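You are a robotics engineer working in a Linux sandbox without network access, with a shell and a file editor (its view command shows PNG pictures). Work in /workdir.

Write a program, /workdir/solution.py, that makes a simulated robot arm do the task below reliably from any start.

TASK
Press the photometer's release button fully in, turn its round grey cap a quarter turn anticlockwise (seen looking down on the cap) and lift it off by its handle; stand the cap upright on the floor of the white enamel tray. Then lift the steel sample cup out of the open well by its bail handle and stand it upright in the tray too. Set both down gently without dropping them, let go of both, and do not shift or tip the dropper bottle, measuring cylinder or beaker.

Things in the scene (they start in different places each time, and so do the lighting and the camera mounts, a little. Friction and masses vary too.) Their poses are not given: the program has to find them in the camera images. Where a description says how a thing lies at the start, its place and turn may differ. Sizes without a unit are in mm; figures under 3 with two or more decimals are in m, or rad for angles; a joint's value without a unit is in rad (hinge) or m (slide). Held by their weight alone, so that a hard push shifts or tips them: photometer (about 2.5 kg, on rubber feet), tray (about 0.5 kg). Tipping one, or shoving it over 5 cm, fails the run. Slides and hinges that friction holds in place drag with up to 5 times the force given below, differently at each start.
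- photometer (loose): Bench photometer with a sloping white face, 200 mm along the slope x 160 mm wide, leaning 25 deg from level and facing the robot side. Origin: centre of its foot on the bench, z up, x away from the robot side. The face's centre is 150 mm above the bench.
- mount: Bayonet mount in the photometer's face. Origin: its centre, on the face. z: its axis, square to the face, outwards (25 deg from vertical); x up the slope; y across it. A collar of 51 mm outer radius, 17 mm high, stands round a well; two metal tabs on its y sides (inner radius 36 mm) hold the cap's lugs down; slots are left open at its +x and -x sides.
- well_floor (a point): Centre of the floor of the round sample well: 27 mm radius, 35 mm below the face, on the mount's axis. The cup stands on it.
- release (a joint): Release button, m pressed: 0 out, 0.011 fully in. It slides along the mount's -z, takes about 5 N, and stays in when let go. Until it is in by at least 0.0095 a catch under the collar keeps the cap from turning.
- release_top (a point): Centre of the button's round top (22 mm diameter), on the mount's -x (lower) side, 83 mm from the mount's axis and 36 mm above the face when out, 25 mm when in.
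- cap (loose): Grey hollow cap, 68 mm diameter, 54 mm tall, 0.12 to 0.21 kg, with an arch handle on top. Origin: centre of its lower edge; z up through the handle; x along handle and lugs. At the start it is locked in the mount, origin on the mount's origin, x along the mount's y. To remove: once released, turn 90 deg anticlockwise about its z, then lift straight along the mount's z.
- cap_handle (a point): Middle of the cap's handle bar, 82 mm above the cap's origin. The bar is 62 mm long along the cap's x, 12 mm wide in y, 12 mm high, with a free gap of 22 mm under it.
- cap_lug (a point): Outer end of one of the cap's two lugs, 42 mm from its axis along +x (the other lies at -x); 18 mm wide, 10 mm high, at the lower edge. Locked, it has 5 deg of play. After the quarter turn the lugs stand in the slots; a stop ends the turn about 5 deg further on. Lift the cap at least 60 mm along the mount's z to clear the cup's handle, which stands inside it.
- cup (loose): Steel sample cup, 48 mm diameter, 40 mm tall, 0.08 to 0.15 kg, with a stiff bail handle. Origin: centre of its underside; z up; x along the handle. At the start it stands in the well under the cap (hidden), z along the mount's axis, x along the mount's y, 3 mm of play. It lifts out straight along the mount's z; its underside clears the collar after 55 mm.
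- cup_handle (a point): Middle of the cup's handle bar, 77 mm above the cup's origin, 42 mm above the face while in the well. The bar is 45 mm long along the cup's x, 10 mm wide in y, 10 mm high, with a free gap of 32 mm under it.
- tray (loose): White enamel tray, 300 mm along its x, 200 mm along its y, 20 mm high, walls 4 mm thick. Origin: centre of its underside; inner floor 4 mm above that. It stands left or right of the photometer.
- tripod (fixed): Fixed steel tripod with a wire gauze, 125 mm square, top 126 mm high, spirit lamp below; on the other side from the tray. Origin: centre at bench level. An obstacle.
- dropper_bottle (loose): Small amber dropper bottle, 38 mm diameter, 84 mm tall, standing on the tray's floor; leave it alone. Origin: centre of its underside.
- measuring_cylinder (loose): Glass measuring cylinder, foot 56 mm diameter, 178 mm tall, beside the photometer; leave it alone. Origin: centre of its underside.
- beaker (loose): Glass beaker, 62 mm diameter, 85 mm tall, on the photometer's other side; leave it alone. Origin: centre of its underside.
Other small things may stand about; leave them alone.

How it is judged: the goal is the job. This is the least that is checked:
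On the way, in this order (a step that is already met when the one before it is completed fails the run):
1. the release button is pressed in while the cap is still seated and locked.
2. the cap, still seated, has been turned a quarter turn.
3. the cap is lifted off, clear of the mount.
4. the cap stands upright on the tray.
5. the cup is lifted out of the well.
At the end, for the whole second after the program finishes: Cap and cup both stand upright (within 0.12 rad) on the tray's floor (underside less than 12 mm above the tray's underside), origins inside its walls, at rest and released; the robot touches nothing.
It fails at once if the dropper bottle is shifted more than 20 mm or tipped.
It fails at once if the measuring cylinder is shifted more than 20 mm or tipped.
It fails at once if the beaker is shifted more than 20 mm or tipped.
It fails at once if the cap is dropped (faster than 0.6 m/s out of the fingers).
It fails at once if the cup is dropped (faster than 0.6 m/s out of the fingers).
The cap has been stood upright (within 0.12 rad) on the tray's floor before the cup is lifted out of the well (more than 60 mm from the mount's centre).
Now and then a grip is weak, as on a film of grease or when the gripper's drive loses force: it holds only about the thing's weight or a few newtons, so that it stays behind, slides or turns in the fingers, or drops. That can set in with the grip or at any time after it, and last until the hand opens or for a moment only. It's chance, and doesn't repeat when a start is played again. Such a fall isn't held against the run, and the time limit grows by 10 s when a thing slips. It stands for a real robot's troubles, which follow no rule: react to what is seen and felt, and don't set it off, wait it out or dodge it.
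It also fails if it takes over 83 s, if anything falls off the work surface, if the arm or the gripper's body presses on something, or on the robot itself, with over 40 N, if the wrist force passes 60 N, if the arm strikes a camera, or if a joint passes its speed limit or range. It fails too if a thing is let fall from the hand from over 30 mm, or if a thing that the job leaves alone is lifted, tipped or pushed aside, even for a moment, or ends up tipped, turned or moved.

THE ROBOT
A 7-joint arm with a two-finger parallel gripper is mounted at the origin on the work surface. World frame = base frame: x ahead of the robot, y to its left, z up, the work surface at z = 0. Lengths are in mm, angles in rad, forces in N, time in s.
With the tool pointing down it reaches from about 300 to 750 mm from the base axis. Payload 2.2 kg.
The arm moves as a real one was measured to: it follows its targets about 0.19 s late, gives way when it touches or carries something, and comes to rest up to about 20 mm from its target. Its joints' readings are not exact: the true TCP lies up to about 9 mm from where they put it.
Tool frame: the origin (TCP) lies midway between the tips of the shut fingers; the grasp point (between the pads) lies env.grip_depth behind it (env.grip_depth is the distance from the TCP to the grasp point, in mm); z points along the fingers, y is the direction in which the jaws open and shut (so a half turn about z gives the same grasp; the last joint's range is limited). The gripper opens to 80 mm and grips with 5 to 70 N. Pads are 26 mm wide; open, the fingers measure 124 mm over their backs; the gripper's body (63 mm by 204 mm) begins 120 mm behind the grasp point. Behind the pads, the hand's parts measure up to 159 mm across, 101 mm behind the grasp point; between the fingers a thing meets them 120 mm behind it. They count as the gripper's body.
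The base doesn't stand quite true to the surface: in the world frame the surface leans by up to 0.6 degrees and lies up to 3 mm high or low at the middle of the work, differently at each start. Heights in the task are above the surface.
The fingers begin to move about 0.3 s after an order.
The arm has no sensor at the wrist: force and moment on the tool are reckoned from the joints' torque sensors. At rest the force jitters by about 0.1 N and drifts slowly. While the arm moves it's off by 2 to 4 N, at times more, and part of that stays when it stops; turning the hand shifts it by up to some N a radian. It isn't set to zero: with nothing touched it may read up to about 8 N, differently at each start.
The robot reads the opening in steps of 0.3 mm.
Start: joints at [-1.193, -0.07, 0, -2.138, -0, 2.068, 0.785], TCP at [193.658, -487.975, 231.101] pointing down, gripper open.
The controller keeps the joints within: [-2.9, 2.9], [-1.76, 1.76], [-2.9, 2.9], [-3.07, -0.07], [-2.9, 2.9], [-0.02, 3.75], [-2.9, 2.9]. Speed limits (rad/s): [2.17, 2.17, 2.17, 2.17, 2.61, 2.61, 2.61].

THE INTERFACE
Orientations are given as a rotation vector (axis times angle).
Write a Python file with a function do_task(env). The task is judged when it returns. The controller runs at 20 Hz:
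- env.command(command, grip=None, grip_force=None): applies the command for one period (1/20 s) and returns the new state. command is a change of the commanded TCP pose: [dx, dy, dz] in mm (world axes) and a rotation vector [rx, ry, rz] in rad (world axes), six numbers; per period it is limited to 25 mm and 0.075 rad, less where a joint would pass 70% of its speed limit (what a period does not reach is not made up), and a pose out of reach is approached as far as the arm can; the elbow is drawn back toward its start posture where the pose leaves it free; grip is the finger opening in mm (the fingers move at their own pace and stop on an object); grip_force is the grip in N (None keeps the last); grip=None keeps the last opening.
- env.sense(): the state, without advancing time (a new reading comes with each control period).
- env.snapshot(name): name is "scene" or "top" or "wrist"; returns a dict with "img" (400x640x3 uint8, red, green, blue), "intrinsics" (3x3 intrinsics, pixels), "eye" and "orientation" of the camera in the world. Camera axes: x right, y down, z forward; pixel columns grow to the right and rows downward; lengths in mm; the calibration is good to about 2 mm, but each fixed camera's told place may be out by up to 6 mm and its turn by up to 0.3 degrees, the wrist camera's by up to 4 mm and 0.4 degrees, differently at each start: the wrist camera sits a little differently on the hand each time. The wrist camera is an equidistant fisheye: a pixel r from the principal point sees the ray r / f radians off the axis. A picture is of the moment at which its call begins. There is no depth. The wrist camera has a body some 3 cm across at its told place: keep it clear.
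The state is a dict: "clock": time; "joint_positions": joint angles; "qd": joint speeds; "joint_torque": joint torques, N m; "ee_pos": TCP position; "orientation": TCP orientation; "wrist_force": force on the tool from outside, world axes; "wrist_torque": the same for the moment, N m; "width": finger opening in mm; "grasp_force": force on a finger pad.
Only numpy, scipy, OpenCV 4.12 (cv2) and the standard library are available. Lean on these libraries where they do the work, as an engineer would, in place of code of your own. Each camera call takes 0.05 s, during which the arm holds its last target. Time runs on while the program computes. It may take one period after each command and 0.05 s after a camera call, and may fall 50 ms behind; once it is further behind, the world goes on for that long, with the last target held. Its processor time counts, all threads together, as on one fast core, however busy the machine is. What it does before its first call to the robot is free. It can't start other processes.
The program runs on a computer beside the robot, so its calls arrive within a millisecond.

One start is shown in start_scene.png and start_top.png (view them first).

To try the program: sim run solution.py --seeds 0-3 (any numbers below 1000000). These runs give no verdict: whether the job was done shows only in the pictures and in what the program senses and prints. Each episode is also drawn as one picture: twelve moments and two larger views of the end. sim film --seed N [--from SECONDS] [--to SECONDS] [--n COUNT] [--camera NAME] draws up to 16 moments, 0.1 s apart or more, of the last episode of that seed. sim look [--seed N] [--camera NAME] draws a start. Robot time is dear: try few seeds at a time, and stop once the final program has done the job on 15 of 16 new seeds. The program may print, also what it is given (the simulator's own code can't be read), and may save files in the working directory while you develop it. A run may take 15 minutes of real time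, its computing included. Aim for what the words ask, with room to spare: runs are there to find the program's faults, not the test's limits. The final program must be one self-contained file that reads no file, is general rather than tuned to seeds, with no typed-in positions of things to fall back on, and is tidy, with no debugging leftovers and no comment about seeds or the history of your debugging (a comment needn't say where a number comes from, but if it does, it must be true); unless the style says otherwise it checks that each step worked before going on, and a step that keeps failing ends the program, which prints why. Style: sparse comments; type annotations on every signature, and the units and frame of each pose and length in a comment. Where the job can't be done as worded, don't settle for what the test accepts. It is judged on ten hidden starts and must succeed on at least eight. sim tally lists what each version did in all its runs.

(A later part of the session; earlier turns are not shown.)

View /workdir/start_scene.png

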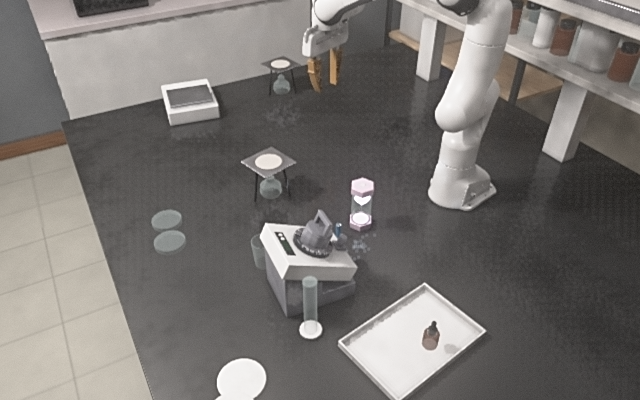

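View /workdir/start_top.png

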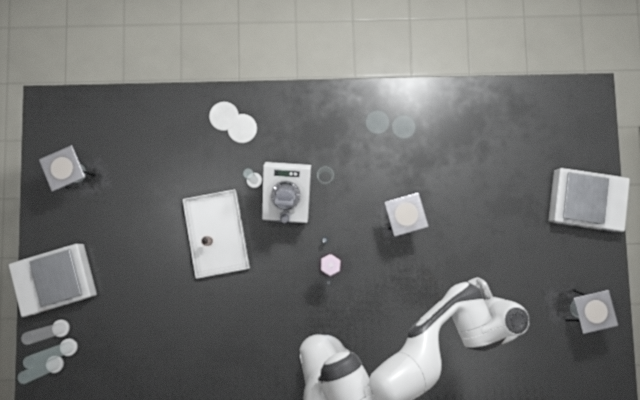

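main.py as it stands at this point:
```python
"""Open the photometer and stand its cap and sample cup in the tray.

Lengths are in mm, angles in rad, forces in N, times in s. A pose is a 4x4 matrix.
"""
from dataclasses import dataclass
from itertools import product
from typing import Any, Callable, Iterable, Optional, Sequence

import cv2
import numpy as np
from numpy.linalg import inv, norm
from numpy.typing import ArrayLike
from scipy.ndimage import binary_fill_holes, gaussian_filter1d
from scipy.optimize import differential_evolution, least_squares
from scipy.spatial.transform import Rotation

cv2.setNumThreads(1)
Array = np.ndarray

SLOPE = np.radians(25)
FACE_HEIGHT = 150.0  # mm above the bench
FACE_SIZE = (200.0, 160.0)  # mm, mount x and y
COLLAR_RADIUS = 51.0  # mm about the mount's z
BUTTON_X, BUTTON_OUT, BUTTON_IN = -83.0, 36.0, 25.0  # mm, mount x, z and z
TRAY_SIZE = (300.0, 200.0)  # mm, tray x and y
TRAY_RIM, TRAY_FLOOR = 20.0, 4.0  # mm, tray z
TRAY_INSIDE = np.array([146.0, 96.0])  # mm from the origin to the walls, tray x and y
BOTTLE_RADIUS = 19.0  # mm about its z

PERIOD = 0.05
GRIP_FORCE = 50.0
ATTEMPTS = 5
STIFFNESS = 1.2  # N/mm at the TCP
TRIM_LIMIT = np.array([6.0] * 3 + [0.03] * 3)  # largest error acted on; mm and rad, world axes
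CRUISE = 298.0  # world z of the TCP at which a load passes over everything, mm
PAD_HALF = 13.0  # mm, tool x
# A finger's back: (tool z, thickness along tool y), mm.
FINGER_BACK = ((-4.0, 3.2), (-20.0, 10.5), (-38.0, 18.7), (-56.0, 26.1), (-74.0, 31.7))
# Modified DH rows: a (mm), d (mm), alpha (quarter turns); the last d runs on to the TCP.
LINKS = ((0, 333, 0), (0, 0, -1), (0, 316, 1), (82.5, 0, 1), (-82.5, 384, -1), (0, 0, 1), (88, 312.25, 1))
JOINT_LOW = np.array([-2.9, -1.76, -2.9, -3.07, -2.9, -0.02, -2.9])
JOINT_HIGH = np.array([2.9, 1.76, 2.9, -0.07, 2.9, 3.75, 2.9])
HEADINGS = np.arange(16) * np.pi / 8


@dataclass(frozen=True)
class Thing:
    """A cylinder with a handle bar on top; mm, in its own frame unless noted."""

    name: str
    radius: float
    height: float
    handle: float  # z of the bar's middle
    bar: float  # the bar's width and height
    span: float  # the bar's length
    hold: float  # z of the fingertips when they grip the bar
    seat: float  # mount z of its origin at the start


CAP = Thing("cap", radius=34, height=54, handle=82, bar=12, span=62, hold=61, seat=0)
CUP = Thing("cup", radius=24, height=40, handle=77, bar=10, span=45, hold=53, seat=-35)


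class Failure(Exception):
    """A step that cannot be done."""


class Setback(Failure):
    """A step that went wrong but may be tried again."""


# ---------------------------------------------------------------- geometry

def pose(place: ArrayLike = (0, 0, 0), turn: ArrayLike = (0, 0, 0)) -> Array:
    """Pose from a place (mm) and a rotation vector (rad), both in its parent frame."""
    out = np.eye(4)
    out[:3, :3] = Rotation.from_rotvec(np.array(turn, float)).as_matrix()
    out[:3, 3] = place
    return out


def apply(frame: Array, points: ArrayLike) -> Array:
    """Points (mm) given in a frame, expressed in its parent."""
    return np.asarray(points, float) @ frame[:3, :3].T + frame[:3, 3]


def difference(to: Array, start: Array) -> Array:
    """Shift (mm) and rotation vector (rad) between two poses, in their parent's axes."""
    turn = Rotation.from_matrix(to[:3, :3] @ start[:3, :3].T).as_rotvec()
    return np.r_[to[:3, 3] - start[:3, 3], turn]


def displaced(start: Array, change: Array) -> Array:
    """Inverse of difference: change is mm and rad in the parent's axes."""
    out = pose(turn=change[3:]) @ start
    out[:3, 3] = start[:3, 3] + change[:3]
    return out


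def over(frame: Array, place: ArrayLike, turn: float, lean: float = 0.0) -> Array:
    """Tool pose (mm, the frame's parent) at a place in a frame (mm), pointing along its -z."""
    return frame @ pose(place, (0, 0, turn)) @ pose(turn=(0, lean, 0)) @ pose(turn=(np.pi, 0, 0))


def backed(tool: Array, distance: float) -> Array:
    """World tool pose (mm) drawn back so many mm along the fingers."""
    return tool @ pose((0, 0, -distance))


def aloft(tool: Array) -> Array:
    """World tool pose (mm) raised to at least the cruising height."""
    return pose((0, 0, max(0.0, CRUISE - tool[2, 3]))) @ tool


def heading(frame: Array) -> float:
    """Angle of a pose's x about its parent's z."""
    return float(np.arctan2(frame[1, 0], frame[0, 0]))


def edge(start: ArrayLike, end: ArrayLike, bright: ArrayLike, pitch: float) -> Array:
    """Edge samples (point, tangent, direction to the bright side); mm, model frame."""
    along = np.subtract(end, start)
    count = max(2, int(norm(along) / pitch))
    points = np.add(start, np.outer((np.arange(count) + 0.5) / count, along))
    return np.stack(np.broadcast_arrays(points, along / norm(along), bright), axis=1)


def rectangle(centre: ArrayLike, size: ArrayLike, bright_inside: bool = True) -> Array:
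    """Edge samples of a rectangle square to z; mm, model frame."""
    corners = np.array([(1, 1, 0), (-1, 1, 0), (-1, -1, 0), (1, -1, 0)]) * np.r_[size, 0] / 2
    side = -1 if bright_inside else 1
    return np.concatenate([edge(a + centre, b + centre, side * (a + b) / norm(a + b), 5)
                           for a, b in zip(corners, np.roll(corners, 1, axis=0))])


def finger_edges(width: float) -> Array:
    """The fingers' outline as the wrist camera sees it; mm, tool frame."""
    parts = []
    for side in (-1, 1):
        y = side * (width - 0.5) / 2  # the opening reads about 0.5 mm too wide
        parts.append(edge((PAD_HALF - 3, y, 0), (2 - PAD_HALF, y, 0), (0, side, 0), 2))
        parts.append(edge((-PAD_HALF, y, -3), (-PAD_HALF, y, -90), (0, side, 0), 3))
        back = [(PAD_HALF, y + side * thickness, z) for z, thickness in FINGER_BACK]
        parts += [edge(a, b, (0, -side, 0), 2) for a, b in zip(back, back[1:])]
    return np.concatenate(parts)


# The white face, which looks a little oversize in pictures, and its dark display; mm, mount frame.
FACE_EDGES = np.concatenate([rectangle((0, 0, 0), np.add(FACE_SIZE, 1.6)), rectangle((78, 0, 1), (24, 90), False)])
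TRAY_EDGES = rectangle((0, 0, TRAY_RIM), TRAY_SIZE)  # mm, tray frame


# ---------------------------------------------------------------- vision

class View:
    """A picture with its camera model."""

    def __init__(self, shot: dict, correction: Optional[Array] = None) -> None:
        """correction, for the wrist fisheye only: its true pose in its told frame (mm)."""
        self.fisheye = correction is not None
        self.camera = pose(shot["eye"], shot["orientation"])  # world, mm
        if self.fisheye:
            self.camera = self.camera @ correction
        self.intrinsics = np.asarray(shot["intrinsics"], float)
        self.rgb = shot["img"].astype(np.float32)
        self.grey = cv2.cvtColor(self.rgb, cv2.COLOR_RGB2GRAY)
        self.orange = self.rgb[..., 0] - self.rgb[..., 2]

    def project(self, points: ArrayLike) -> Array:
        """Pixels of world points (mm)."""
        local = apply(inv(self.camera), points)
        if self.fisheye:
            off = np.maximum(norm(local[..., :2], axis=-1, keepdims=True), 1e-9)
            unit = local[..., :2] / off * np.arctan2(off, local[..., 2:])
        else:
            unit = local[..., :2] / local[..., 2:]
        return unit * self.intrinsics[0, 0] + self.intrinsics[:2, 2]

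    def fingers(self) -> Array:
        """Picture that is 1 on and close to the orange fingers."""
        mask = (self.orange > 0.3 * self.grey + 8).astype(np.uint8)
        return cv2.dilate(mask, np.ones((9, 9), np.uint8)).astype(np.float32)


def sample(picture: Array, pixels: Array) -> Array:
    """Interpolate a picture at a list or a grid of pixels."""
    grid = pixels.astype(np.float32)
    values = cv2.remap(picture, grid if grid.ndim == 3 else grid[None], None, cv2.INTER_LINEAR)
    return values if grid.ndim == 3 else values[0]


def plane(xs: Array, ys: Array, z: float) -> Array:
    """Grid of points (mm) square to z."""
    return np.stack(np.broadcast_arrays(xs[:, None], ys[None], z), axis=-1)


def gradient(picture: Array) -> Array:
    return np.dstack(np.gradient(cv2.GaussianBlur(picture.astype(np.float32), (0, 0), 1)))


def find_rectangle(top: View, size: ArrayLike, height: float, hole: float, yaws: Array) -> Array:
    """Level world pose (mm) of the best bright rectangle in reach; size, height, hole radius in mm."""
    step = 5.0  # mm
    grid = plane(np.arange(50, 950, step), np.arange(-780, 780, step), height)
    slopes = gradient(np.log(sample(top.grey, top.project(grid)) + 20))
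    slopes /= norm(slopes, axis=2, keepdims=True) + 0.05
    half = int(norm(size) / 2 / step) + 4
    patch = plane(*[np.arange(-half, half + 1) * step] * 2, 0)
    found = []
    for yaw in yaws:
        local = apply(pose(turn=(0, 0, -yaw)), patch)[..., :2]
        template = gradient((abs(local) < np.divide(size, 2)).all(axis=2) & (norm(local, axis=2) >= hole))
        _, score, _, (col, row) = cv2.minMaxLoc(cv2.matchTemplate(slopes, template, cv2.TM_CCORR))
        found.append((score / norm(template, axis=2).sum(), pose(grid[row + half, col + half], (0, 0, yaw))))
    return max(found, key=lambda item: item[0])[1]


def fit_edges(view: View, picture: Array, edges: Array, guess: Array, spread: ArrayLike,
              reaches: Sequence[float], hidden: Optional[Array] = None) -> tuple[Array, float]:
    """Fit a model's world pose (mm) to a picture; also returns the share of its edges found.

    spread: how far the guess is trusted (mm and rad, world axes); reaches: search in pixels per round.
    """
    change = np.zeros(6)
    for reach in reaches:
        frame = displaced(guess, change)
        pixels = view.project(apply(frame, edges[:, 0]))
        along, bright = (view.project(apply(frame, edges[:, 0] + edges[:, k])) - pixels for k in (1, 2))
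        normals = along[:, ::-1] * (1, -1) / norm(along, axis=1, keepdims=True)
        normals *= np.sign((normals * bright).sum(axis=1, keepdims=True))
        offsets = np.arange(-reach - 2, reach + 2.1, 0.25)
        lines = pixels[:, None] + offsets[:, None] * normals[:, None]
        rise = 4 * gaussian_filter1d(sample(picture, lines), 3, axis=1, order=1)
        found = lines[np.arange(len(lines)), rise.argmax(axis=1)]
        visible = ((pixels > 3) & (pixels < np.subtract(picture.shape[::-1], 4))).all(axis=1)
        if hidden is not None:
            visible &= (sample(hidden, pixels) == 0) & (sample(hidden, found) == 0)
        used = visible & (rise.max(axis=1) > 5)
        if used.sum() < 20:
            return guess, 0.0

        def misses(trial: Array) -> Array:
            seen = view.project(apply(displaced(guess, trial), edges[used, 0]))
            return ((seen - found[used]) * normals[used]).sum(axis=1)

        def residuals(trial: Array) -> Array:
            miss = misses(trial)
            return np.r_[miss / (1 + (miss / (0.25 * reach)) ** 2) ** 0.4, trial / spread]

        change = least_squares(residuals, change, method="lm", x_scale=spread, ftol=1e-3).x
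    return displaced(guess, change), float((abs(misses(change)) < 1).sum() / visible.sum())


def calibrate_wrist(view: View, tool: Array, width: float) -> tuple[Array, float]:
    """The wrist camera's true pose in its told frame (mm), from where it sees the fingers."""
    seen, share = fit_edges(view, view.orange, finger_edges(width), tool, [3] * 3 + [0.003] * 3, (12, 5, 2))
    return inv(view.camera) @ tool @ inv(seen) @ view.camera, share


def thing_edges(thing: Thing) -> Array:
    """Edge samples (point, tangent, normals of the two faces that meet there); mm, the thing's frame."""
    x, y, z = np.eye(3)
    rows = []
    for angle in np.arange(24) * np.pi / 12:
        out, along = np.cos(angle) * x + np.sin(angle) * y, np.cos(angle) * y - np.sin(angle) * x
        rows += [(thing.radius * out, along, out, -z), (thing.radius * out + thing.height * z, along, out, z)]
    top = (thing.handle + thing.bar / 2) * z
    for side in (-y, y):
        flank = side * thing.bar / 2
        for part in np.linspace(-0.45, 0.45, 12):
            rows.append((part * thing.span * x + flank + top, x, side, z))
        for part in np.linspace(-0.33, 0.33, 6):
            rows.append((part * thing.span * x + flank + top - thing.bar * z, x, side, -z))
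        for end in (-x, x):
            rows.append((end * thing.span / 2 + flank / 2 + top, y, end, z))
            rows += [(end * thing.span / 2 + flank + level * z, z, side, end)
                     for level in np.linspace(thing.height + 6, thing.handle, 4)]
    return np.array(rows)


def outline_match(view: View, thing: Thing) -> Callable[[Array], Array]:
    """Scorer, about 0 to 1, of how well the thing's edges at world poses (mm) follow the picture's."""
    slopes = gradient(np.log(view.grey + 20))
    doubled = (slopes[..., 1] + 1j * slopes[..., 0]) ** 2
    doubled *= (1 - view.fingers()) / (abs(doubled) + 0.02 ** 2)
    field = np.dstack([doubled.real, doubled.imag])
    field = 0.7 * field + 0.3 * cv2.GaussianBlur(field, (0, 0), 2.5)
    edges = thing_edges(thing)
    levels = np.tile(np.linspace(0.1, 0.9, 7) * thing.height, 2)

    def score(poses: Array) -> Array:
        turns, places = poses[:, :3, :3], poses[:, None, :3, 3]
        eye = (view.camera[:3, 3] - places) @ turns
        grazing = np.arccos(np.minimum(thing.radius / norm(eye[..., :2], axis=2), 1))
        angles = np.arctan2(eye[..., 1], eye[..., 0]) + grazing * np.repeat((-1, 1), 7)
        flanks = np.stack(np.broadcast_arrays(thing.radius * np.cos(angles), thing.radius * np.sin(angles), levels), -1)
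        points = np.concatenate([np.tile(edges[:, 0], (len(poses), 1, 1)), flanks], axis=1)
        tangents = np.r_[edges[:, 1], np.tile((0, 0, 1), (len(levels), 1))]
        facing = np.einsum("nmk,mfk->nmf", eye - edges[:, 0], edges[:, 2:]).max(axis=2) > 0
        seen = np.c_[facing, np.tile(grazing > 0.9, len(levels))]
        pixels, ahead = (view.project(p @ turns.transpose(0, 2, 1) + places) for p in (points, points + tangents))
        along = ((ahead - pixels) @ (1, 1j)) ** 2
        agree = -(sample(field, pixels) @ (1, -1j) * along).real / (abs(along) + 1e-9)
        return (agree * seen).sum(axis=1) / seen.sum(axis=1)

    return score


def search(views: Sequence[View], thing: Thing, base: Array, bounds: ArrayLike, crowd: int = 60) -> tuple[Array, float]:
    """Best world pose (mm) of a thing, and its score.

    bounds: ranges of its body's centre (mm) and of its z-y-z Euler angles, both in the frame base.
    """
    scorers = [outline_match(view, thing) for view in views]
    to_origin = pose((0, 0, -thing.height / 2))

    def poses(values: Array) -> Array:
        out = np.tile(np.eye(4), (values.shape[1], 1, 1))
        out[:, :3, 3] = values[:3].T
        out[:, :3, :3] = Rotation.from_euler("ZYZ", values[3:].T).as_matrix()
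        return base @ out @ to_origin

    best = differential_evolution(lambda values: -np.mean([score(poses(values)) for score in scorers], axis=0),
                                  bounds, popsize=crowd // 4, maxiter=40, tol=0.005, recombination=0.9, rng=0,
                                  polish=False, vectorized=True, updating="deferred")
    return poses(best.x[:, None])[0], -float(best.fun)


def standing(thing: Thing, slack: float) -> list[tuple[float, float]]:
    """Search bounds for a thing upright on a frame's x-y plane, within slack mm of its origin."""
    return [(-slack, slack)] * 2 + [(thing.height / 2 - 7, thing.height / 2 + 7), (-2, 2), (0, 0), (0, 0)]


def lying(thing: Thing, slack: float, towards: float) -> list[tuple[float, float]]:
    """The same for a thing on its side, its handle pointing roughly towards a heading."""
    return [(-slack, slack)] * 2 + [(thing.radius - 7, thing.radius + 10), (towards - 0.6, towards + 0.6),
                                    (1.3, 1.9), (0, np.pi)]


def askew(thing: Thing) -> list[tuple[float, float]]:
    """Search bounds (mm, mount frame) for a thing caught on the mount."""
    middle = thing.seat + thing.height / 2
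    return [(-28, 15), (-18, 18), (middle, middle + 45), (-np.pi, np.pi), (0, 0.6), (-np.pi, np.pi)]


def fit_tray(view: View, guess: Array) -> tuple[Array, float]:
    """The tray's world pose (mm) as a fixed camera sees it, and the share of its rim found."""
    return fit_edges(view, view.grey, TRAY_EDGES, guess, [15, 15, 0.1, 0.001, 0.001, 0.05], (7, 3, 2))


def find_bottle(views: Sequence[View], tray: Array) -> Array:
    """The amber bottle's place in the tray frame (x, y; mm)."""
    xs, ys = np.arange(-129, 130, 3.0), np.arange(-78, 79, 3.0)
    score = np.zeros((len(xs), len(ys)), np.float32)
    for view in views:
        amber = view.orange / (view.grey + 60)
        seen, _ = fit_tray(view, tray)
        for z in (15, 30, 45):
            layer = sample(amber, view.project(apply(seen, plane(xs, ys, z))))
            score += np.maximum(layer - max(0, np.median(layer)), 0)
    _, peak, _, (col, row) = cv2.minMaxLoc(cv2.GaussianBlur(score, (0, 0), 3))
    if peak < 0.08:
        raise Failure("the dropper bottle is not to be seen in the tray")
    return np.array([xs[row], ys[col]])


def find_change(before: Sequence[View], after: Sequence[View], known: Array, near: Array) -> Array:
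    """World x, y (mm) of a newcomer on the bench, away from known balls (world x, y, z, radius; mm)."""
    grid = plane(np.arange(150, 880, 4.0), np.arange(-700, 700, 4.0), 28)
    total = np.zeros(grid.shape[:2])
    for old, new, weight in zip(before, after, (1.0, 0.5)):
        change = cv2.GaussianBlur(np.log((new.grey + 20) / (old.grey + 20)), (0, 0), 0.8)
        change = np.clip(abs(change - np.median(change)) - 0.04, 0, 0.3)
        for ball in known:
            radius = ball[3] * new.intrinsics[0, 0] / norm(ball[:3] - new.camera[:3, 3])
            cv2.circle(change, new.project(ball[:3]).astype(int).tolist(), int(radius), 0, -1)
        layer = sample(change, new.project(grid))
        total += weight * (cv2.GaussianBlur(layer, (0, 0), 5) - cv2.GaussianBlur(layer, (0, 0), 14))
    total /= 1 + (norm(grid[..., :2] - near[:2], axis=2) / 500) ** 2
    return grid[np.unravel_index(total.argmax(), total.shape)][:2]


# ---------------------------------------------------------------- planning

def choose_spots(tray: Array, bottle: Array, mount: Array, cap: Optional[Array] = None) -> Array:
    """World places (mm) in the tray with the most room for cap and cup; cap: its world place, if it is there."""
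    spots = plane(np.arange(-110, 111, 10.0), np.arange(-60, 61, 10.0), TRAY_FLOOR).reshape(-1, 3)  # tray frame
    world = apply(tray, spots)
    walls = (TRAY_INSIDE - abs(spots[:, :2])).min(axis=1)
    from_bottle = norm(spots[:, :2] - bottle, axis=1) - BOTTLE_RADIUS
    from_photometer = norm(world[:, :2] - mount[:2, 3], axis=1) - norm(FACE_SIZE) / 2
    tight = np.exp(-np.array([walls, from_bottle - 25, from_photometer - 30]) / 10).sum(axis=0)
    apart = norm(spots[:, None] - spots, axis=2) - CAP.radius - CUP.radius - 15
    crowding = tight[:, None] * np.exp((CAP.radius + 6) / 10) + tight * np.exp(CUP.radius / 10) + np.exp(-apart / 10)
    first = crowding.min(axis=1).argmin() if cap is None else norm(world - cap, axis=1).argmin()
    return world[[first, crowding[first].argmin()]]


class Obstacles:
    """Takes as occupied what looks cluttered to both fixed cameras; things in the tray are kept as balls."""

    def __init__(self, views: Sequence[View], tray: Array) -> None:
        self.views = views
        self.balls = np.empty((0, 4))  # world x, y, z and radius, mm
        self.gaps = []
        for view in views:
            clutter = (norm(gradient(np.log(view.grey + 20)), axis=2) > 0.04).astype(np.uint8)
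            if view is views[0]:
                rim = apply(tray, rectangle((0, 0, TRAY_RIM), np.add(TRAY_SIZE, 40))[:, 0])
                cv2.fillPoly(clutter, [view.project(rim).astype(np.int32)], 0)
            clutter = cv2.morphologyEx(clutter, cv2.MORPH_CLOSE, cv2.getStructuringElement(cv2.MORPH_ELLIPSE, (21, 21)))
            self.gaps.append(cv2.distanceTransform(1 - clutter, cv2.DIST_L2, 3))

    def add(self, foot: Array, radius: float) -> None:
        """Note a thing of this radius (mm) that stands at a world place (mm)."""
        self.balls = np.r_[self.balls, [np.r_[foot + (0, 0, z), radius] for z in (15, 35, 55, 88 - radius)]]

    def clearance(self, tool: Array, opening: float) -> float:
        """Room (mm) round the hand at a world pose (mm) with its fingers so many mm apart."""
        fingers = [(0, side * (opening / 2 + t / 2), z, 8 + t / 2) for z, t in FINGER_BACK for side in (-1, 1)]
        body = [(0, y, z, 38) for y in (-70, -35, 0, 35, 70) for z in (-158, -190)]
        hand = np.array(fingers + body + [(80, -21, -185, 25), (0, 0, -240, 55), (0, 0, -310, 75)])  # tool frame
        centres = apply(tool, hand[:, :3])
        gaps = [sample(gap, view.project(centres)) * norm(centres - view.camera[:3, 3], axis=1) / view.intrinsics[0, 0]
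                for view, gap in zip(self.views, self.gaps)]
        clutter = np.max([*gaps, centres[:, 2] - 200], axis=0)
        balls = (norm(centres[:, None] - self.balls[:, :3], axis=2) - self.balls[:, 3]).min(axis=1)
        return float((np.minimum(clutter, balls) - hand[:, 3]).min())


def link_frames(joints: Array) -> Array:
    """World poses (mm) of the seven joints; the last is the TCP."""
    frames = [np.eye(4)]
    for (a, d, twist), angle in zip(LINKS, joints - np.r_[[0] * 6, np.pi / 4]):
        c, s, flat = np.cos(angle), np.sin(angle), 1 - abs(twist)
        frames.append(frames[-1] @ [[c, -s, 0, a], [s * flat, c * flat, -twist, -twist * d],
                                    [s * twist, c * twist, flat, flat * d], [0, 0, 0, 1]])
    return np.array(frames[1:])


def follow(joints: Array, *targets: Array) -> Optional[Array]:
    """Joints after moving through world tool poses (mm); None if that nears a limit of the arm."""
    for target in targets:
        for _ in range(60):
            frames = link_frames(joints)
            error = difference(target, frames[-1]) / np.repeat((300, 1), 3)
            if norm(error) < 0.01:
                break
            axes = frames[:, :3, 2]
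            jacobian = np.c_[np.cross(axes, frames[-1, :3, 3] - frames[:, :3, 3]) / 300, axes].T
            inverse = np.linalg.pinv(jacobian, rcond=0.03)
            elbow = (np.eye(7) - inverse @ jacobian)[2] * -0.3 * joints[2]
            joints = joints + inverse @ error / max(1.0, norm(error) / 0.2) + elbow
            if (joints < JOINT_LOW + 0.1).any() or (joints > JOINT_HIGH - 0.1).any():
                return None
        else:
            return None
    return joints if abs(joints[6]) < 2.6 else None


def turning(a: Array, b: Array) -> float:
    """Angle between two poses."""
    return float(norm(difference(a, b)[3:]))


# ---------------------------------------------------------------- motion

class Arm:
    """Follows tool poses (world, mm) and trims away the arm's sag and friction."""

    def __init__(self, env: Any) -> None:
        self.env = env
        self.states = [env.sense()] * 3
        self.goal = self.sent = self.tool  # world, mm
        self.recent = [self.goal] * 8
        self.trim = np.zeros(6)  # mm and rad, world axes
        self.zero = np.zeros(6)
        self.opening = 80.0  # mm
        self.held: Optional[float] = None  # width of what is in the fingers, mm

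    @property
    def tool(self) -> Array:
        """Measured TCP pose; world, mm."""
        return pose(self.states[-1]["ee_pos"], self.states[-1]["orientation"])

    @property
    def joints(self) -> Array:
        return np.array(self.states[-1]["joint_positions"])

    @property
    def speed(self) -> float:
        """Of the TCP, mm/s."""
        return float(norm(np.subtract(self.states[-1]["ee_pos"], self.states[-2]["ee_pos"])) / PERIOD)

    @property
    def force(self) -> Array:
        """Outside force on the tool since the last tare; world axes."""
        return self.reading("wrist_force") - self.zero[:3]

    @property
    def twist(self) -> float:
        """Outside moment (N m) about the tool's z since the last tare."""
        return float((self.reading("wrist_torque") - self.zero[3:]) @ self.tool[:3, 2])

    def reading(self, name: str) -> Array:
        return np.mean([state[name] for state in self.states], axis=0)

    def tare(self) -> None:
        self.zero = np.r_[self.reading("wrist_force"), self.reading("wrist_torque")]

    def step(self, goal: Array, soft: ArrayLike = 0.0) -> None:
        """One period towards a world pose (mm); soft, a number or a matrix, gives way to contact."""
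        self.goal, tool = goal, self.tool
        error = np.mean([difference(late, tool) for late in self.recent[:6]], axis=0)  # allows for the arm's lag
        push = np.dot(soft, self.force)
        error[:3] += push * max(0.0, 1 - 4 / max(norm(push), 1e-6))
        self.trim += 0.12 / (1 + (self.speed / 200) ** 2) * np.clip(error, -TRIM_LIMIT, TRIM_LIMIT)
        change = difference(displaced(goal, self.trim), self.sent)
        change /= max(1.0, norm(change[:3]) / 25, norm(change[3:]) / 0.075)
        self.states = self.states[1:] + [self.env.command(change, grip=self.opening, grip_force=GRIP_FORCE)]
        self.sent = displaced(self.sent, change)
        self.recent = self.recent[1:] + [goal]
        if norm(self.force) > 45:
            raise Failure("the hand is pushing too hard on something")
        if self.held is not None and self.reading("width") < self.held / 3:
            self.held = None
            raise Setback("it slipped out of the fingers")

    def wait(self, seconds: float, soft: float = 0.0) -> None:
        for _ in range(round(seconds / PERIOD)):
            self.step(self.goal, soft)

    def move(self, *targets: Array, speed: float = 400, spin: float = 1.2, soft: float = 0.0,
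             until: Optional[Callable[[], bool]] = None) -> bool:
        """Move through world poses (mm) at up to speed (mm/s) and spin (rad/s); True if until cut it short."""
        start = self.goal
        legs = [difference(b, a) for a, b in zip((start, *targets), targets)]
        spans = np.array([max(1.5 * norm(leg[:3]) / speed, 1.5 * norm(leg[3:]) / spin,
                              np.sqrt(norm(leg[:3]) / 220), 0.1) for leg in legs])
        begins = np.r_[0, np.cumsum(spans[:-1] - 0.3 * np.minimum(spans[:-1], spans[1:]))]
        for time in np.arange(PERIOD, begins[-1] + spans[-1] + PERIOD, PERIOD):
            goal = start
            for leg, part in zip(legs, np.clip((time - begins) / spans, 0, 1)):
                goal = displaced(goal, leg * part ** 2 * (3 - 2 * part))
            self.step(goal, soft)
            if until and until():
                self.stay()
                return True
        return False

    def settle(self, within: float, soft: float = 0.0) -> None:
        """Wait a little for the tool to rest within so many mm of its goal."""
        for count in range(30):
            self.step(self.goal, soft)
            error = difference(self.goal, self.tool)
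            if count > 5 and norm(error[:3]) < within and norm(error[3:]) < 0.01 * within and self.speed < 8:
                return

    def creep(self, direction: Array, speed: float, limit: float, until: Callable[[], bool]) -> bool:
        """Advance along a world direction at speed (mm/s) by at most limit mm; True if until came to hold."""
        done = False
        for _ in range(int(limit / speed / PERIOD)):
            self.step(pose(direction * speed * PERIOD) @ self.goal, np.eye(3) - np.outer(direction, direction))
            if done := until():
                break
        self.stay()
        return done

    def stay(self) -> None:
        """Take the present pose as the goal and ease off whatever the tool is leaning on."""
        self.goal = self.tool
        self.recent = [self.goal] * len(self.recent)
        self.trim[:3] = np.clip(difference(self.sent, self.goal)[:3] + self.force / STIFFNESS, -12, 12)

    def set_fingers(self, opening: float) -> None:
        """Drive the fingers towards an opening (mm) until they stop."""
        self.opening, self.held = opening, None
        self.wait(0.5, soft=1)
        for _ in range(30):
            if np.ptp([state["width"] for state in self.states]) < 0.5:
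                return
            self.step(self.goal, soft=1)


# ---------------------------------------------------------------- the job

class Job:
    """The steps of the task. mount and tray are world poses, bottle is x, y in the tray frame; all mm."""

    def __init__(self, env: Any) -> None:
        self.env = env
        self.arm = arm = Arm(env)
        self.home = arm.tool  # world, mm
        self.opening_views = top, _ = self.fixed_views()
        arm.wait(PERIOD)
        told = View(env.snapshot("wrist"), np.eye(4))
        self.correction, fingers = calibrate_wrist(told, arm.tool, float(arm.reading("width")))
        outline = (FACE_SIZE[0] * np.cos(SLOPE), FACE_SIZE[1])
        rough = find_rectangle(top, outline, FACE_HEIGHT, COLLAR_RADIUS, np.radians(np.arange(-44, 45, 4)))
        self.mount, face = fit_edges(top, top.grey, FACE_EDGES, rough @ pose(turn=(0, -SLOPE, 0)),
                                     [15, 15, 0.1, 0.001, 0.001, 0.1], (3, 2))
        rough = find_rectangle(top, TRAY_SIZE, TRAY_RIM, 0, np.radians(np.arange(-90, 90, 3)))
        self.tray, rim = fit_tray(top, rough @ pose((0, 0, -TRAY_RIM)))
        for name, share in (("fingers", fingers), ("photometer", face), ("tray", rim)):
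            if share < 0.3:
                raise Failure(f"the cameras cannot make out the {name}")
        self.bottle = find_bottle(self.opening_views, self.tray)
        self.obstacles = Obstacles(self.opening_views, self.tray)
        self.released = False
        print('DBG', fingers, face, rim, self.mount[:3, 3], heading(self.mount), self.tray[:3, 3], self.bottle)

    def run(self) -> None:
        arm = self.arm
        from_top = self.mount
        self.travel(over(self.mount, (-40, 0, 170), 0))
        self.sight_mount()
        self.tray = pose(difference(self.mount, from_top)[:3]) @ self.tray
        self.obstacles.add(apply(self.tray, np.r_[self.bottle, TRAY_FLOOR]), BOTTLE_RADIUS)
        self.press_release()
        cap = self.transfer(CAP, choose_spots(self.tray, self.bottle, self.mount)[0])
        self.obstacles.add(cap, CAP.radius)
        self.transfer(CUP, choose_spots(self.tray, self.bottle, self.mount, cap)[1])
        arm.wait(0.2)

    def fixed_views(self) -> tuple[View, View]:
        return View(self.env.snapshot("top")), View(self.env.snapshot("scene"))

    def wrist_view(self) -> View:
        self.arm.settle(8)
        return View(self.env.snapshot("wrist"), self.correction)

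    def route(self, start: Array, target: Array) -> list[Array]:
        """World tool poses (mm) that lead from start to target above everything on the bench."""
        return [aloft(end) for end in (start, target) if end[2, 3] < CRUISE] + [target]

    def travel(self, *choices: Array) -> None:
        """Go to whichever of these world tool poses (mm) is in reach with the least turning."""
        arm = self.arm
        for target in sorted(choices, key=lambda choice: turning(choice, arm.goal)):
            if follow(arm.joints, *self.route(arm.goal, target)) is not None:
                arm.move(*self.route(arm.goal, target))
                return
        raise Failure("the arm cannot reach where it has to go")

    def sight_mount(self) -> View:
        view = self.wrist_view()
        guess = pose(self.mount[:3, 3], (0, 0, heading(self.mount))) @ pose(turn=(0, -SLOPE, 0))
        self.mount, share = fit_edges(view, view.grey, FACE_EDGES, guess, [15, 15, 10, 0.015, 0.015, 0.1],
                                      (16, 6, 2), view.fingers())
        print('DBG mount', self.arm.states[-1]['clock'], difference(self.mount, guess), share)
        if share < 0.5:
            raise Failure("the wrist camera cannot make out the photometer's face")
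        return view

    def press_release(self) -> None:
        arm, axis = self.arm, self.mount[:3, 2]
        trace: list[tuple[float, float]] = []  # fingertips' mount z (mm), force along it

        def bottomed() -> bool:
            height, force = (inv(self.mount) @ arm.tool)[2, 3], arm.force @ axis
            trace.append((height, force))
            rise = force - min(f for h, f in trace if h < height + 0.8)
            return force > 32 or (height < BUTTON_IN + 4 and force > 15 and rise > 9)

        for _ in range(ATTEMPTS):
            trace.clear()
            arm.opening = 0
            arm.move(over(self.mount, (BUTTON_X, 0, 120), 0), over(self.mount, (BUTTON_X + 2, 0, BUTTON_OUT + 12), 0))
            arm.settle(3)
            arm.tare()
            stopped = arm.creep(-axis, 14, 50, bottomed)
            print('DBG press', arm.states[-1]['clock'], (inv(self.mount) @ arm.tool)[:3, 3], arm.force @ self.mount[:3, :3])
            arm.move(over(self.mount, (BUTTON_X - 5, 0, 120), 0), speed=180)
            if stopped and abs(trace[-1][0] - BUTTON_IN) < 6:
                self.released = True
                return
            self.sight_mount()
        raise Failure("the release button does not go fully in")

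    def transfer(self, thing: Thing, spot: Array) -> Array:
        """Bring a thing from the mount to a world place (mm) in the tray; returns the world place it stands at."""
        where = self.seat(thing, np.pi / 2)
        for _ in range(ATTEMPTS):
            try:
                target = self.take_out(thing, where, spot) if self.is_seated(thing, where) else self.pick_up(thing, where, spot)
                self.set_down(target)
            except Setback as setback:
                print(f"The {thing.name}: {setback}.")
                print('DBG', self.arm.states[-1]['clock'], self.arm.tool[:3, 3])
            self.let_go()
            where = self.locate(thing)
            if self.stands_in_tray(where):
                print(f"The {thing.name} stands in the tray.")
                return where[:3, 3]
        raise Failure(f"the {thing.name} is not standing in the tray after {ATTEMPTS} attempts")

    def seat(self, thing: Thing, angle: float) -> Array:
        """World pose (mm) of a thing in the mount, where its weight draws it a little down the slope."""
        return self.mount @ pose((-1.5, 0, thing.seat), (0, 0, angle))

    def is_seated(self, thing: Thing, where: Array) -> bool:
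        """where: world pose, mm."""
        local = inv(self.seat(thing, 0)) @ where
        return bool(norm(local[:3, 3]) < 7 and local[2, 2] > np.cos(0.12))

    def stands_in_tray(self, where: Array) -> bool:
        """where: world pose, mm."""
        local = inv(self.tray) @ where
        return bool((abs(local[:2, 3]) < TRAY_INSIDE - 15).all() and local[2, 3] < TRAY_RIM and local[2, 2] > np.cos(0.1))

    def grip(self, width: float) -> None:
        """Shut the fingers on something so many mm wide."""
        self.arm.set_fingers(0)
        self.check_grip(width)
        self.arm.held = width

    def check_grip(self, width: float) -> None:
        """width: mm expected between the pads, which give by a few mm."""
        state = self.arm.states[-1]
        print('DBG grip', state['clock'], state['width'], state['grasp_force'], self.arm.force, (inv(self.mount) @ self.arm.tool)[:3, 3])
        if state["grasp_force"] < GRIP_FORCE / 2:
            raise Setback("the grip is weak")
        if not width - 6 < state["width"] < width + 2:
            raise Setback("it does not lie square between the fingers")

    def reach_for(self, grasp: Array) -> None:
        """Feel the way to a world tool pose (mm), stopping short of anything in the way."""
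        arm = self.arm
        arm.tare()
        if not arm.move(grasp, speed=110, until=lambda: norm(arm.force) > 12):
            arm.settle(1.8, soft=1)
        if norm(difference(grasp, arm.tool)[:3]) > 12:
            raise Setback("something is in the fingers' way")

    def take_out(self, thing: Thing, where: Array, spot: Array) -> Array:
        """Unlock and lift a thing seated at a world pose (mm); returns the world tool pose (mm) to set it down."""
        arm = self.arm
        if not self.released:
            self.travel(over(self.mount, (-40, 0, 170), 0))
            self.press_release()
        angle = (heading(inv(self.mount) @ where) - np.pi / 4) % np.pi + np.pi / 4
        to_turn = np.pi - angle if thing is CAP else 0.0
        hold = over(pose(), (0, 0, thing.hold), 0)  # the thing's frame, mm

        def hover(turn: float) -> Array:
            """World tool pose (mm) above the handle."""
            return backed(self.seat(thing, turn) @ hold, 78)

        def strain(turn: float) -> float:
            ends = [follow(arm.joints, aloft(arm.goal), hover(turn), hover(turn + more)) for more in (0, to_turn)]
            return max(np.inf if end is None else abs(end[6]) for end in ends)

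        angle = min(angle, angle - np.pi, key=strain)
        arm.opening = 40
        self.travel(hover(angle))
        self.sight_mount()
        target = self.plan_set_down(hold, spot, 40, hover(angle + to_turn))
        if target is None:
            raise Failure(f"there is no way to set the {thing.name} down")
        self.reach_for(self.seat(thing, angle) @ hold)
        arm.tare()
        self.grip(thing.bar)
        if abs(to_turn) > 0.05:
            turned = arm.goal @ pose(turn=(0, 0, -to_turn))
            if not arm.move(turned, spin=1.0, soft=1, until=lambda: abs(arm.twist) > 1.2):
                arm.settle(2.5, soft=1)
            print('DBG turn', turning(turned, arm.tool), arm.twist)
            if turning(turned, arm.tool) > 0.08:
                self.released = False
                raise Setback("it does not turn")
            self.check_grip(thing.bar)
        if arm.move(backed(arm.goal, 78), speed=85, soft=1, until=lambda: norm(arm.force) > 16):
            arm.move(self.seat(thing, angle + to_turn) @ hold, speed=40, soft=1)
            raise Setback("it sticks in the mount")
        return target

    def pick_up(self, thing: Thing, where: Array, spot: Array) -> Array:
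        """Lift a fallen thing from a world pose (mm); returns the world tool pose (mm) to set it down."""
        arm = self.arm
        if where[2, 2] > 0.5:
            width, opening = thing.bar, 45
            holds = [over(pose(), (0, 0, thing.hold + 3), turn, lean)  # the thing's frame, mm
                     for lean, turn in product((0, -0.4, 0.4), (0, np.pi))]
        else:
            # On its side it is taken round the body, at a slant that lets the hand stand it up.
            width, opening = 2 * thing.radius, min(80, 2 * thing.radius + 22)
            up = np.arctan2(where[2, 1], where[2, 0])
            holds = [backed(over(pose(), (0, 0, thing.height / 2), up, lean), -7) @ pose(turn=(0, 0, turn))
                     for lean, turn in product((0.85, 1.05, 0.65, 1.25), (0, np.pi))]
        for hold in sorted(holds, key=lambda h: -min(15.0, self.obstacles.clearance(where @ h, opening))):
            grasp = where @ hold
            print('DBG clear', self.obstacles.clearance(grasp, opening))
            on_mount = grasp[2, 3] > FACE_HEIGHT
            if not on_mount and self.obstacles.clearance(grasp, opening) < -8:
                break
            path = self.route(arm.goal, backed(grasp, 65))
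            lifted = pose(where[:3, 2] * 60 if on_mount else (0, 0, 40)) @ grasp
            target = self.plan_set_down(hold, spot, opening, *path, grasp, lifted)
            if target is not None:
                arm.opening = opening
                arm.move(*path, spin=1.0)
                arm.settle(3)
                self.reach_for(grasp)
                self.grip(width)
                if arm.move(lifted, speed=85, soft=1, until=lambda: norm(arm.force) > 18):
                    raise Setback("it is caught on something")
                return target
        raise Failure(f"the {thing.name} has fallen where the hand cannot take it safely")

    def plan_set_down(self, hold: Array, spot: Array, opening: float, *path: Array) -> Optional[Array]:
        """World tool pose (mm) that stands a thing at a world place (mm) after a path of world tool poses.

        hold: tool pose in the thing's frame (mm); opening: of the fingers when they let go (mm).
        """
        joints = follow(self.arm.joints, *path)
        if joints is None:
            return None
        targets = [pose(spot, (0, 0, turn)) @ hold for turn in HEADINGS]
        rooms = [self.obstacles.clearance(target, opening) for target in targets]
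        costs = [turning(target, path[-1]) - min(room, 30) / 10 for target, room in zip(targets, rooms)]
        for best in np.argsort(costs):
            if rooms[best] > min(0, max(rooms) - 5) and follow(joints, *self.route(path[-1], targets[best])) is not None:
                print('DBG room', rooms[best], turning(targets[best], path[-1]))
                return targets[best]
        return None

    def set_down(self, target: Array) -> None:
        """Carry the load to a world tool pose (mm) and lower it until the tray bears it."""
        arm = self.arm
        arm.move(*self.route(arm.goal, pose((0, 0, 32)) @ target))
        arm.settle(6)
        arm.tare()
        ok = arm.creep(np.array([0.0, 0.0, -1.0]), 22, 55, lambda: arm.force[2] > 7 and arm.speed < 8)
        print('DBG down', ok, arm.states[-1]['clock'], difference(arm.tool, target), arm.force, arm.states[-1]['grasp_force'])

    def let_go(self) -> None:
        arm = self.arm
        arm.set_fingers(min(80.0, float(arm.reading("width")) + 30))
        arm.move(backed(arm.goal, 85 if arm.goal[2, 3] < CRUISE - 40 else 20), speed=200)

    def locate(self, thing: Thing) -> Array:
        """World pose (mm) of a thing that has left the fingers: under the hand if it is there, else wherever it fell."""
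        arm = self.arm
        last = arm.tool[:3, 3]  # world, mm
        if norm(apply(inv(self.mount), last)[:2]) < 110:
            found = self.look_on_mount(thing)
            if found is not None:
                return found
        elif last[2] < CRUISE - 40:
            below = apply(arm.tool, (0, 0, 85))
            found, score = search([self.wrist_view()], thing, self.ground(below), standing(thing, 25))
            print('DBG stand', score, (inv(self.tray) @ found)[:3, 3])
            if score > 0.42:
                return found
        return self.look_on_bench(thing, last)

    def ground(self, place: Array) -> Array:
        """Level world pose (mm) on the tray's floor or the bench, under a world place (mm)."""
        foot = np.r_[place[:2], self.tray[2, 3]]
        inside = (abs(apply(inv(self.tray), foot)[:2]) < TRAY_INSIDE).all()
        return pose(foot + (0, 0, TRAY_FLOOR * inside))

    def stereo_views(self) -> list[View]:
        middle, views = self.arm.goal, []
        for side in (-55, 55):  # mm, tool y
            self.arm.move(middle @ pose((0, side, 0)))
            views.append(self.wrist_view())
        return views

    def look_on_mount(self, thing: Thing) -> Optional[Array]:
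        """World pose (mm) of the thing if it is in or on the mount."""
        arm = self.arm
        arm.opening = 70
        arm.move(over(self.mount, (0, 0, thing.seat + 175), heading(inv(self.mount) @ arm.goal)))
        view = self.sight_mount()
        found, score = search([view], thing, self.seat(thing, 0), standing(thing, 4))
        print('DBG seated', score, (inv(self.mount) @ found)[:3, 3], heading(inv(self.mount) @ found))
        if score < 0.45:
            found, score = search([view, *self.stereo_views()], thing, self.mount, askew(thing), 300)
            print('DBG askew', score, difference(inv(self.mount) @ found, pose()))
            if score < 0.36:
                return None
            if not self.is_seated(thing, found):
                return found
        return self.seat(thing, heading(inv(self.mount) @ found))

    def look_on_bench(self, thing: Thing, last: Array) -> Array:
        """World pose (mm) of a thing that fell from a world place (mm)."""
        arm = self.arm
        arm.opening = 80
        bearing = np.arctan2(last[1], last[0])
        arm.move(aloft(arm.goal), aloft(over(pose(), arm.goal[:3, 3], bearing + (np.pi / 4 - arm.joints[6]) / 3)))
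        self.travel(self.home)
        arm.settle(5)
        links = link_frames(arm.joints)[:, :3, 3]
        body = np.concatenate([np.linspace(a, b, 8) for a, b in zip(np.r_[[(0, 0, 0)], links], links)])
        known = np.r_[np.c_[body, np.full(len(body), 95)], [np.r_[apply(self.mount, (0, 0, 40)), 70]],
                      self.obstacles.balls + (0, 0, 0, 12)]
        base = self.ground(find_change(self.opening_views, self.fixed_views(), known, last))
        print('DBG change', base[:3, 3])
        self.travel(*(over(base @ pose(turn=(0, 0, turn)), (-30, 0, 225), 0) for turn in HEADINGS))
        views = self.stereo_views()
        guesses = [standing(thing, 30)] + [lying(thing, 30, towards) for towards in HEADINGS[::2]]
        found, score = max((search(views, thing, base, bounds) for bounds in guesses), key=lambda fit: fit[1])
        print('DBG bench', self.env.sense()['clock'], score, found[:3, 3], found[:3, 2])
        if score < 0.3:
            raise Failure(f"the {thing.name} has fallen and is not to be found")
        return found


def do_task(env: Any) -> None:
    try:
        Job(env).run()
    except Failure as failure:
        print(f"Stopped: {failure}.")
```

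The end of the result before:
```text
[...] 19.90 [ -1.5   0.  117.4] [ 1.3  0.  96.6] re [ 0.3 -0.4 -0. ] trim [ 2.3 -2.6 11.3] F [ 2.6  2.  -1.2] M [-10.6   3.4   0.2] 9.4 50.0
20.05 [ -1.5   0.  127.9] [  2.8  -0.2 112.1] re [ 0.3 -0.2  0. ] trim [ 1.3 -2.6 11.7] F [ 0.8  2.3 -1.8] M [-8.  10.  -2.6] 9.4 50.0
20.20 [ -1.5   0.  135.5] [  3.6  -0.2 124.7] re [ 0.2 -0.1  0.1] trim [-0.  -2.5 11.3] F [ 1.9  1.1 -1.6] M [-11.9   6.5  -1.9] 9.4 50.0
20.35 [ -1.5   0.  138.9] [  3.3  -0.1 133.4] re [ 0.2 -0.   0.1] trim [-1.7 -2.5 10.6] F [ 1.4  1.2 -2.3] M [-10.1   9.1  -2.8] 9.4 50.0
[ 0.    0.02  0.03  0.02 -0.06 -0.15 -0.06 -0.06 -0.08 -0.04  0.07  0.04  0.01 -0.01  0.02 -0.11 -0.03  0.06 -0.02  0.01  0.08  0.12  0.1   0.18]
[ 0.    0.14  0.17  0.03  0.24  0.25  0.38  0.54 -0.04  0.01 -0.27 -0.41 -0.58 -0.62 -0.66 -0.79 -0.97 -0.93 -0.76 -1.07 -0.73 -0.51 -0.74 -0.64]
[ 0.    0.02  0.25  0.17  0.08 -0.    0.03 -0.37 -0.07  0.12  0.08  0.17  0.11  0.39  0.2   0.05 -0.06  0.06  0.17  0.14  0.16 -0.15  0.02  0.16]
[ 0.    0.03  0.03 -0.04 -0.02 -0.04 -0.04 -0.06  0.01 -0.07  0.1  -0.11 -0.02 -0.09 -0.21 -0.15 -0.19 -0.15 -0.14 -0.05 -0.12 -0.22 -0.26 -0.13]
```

```bash
cd /workdir; python3 - <<'E'
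import pickle
from main import *
np.set_printoptions(precision=2,suppress=True,linewidth=200)
for t in (39049,38791,42900,36503):
    log,_,J=pickle.load(open(f'data/r{t}.pkl','rb'))
    z=np.array([l[0]['joint_torque'][6] for l in log if 15.3<l[0]['clock']<20]);print((z-z[0])[::4],abs(z-z[0]).max())
s=open('main.py').read()
s=s.replace('''        """Outside moment (N m) about the tool's z since the last tare."""
        return float((self.reading("wrist_torque") - self.zero[3:]) @ self.tool[:3, 2])''','''        """The last joint's torque (N m) since the last tare."""
        return float(self.reading("joint_torque")[6] - self.zero[3])''')
s=s.replace('self.reading("wrist_torque")]','self.reading("joint_torque")[6]]').replace("self.zero = np.zeros(6)","self.zero = np.zeros(4)").replace("abs(arm.twist) > 1.2","abs(arm.twist) > 0.9")
open('main.py','w').write(s)
E
cat > fault.py <<'E'

_S={'n':None,'seen':0}
def _fault(e,j,g,f):
    tag=int(e.shots[0][2]['eye'][0]*100)
    if tag not in PLAN: return g,f
    bar,mode,val=PLAN[tag];a=j.arm
    if _S['n'] is None and a.held==bar:
        th=CAP if bar==12 else CUP
        L=(inv(j.mount)@a.goal)[:3,3]
        if (mode=='lift' and L[2]-th.seat-th.hold>val) or (mode=='far' and norm(L[:2])>val) or (mode=='low' and norm(L[:2])>180 and a.goal[2,3]-th.hold<val):
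            _S['n']=16 if (mode=='lift' and val<5) else 6;print('INJECT',PLAN[tag],a.states[-1]['clock'])
    if _S['n']:
        _S['n']-=1;return bar+1.5,f
    return g,f
E
(cat main.py harness.py fault.py; echo "PLAN={39544:(12,'lift',.2),39425:(12,'lift',30),41652:(12,'far',120),40151:(10,'low',170)}") > dev.py; sim run dev.py --seeds 0,1,8,9 | grep -v "DBG \(mount\|press\|turn\|0\.\)"
```

```text
[ 0.    0.02  0.01 -0.03 -0.05 -0.21 -0.98 -1.17 -1.16 -1.13 -0.96 -0.97 -1.01 -1.03 -1.   -1.12 -1.05 -0.97 -1.07 -1.07 -0.99 -0.96 -0.97 -0.88] 1.2332945623224323
[ 0.    0.11  0.15 -0.    0.24  0.17 -0.54 -0.59 -1.1  -1.04 -1.31 -1.43 -1.61 -1.64 -1.67 -1.82 -1.98 -1.96 -1.83 -2.16 -1.81 -1.6  -1.84 -1.73] 2.260068182524135
[ 0.    0.01  0.23  0.16  0.07 -0.52 -1.12 -1.47 -1.12 -0.91 -0.94 -0.84 -0.9  -0.62 -0.8  -0.95 -1.1  -1.   -0.89 -0.9  -0.9  -1.21 -1.06 -0.91] 1.517495862888232
[ 0.    0.05  0.05 -0.02  0.02 -0.08 -1.01 -1.13 -1.02 -1.07 -0.88 -1.08 -1.01 -1.09 -1.2  -1.16 -1.18 -1.15 -1.16 -1.11 -1.16 -1.29 -1.28 -1.15] 1.2982955023248617
seed 0: ran (71.78 s, 0.47 s of it while the program computed)
  peaks (forces smoothed over 0.04 s; joint_speed as a share of its limit): {'wrist_N': 23.08, 'joint_speed': 0.69}
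  printed:
    DBG room 43.536002784094975 1.3470482746099421
    DBG grip 15.5667 9.423 49.9998539686203 [-2.092 -1.132  0.522] [-0.655  0.545 60.236]
    The cap: it does not turn.
    DBG 15.9667 [658.704 -67.472 214.13 ]
    DBG seated 0.4832977485797223 [-1.812 -0.589 -5.569] -1.5239519975687117
    DBG room 43.536002784094975 1.346739376731832
    DBG grip 32.5167 9.423 49.99800235033035 [-0.741  0.284 -0.133] [-1.252  0.657 60.557]
    DBG grip 35.1667 9.423 49.99799698591232 [5.793 0.773 0.81 ] [ 0.226  0.736 60.866]
    INJECT (12, 'lift', 0.2) 35.1667
    The cap: it slipped out of the fingers.
    DBG 36.4667 [638.033 -64.73  282.765]
    DBG seated 0.4582273235424631 [-2.502  1.339 -4.068] 0.03217711712862308
    DBG room 39.417461566101565 1.1488093645757036
    DBG grip 45.825 9.423 49.97336447238922 [-1.199 -0.399  0.777] [-0.7    0.301 60.236]
    DBG down True 52.525 [ 0.987 -0.433 -4.486 -0.003 -0.005 -0.001] [-3.512 -1.04   7.329] 49.967878460884094
    DBG stand 0.5071055179312771 [80.806 26.35   0.189]
    The cap stands in the tray.
    DBG room 26.276467594399293 0.4528499049100211
    DBG grip 61.175 7.329000000000001 50.00003278255463 [-1.094 -1.735  1.113] [-0.575 -0.022 17.093]
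    DBG down True 67.925 [ 1.821 -1.343 -5.406 -0.004 -0.007  0.   ] [ 0.387 -0.305  7.068] 49.99972075223923
    DBG stand 0.6070206104199228 [-87.937  37.479  -2.845]
    The cup stands in the tray.
    tag 39544
seed 1: ran (39.98 s, 5.33 s of it while the program computed)
  peaks (forces smoothed over 0.04 s; joint_speed as a share of its limit): {'wrist_N': 20.59, 'joint_speed': 0.6}
  printed:
    DBG room 28.835736143616742 0.6649886786362493
    DBG grip 15.9667 9.423 49.99998986721039 [-2.337  1.614 -1.668] [-0.834 -0.622 60.314]
    DBG grip 18.7167 9.423 50.00049144029617 [0.434 4.867 1.336] [-0.645  0.035 60.272]
    INJECT (12, 'lift', 30) 19.2667
    The cap: it slipped out of the fingers.
    DBG 20.0667 [630.337  34.62  281.119]
    DBG seated 0.3111733399883916 [2.492 0.367 1.862] -0.009578454963195846
    DBG askew 0.29182873241153445 [ 24.07  -15.169   6.485   0.014  -0.531  -0.023]
    DBG change [ 150.    -700.       3.837]
    DBG bench 38.675 0.01860403881952094 [ 123.962 -651.305   46.012] [-0.141 -0.978 -0.153]
    Stopped: the cap has fallen and is not to be found.
    tag 39425
seed 8: ran (81.83 s, 0.58 s of it while the program computed)
  peaks (forces smoothed over 0.04 s; joint_speed as a share of its limit): {'wrist_N': 25.99, 'joint_speed': 0.41}
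  printed:
    DBG 1.0 0.9414893617021277 0.79 [561.084  23.979 150.003] 0.16531049607646742 [ 558.988 -287.209    0.004] [30. 45.]
    DBG room 57.89036779962129 0.47175592887827084
    DBG grip 14.7833 9.423 49.999862015247345 [-0.078 -2.112  0.699] [-1.732  0.106 60.779]
    The cap: it does not turn.
    DBG 15.1833 [539.439  22.433 208.734]
    DBG seated 0.5083797363481563 [-3.412  3.452 -6.36 ] -1.527941088542745
    DBG room 57.89036779962129 0.4669730137260437
    DBG grip 30.7833 9.423 50.000010430812836 [1.491 0.742 0.831] [-1.511 -0.047 60.695]
    The cap: it does not turn.
    DBG 31.1833 [540.045  22.252 208.74 ]
    DBG seated 0.588135241390938 [-3.804  3.678 -6.921] 1.641064058656807
    DBG room 57.89036779962129 0.4460764100520726
    DBG grip 46.6333 9.423 49.99999701976776 [ 1.365  1.272 -0.896] [-0.971 -0.126 60.688]
    The cap: it does not turn.
    DBG 47.0333 [537.305  22.555 215.027]
    DBG seated 0.5529946625339863 [-3.873  3.014 -4.955] 1.6579848789833989
    DBG room 57.89036779962129 0.4530175156021807
    DBG grip 62.1833 9.423 49.99998539686203 [-0.244 -2.056 -0.844] [-1.061 -0.112 60.598]
    The cap: it does not turn.
    DBG 62.5833 [536.42   22.144 215.958]
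    DBG seated 0.5702899256882321 [-3.593  3.064 -4.195] 1.6790122436950075
    DBG room 57.89036779962129 0.44995658136209155
    DBG grip 77.7333 9.423 49.99985486268997 [-0.378 -0.426 -0.164] [-1.06  -0.103 60.643]
    The cap: it does not turn.
    DBG 78.0833 [537.064  22.379 215.392]
    DBG seated 0.5638662141769696 [-3.817  3.173 -5.872] -1.4604104785859322
    Stopped: the cap is not standing in the tray after 5 attempts.
    tag 41652
seed 9: ran (48.96 s, 0.51 s of it while the program computed)
  peaks (forces smoothed over 0.04 s; joint_speed as a share of its limit): {'wrist_N': 28.09, 'joint_speed': 0.63}
  printed:
    DBG room 33.40618213818834 0.4728258632455469
    DBG grip 15.35 9.423 49.99993443489075 [-0.441  0.541 -0.377] [-0.915 -0.22  60.377]
    DBG grip 18.1 9.423 50.00091254711151 [-0.478  3.821  1.29 ] [ 0.186  0.672 60.587]
    DBG down True 24.7 [ 2.021  0.07  -3.259 -0.003 -0.007  0.   ] [-1.265 -0.543  7.278] 49.999840557575226
    DBG stand 0.5460737739156868 [-67.638  19.4     3.24 ]
    The cap stands in the tray.
    DBG room -19.2137312924271 0.47015857574308473
    DBG grip 34.6 7.329000000000001 49.99967694282532 [-0.168  2.313 -0.34 ] [-1.46  -0.39  15.728]
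    INJECT (10, 'low', 170) 38.05
    The cup: it slipped out of the fingers.
    DBG 38.85 [638.291 286.719  95.166]
    DBG stand 0.16376634840116716 [126.178  69.684  -0.666]
    DBG change [762.    260.      3.781]
    Stopped: the arm cannot reach where it has to go.
    tag 40151
seed 0 drawn, picture: /workdir/pics/film_24_0.png
seed 1 drawn, picture: /workdir/pics/film_24_1.png
seed 8 drawn, picture: /workdir/pics/film_24_8.png
seed 9 drawn, picture: /workdir/pics/film_24_9.png
4 run
```

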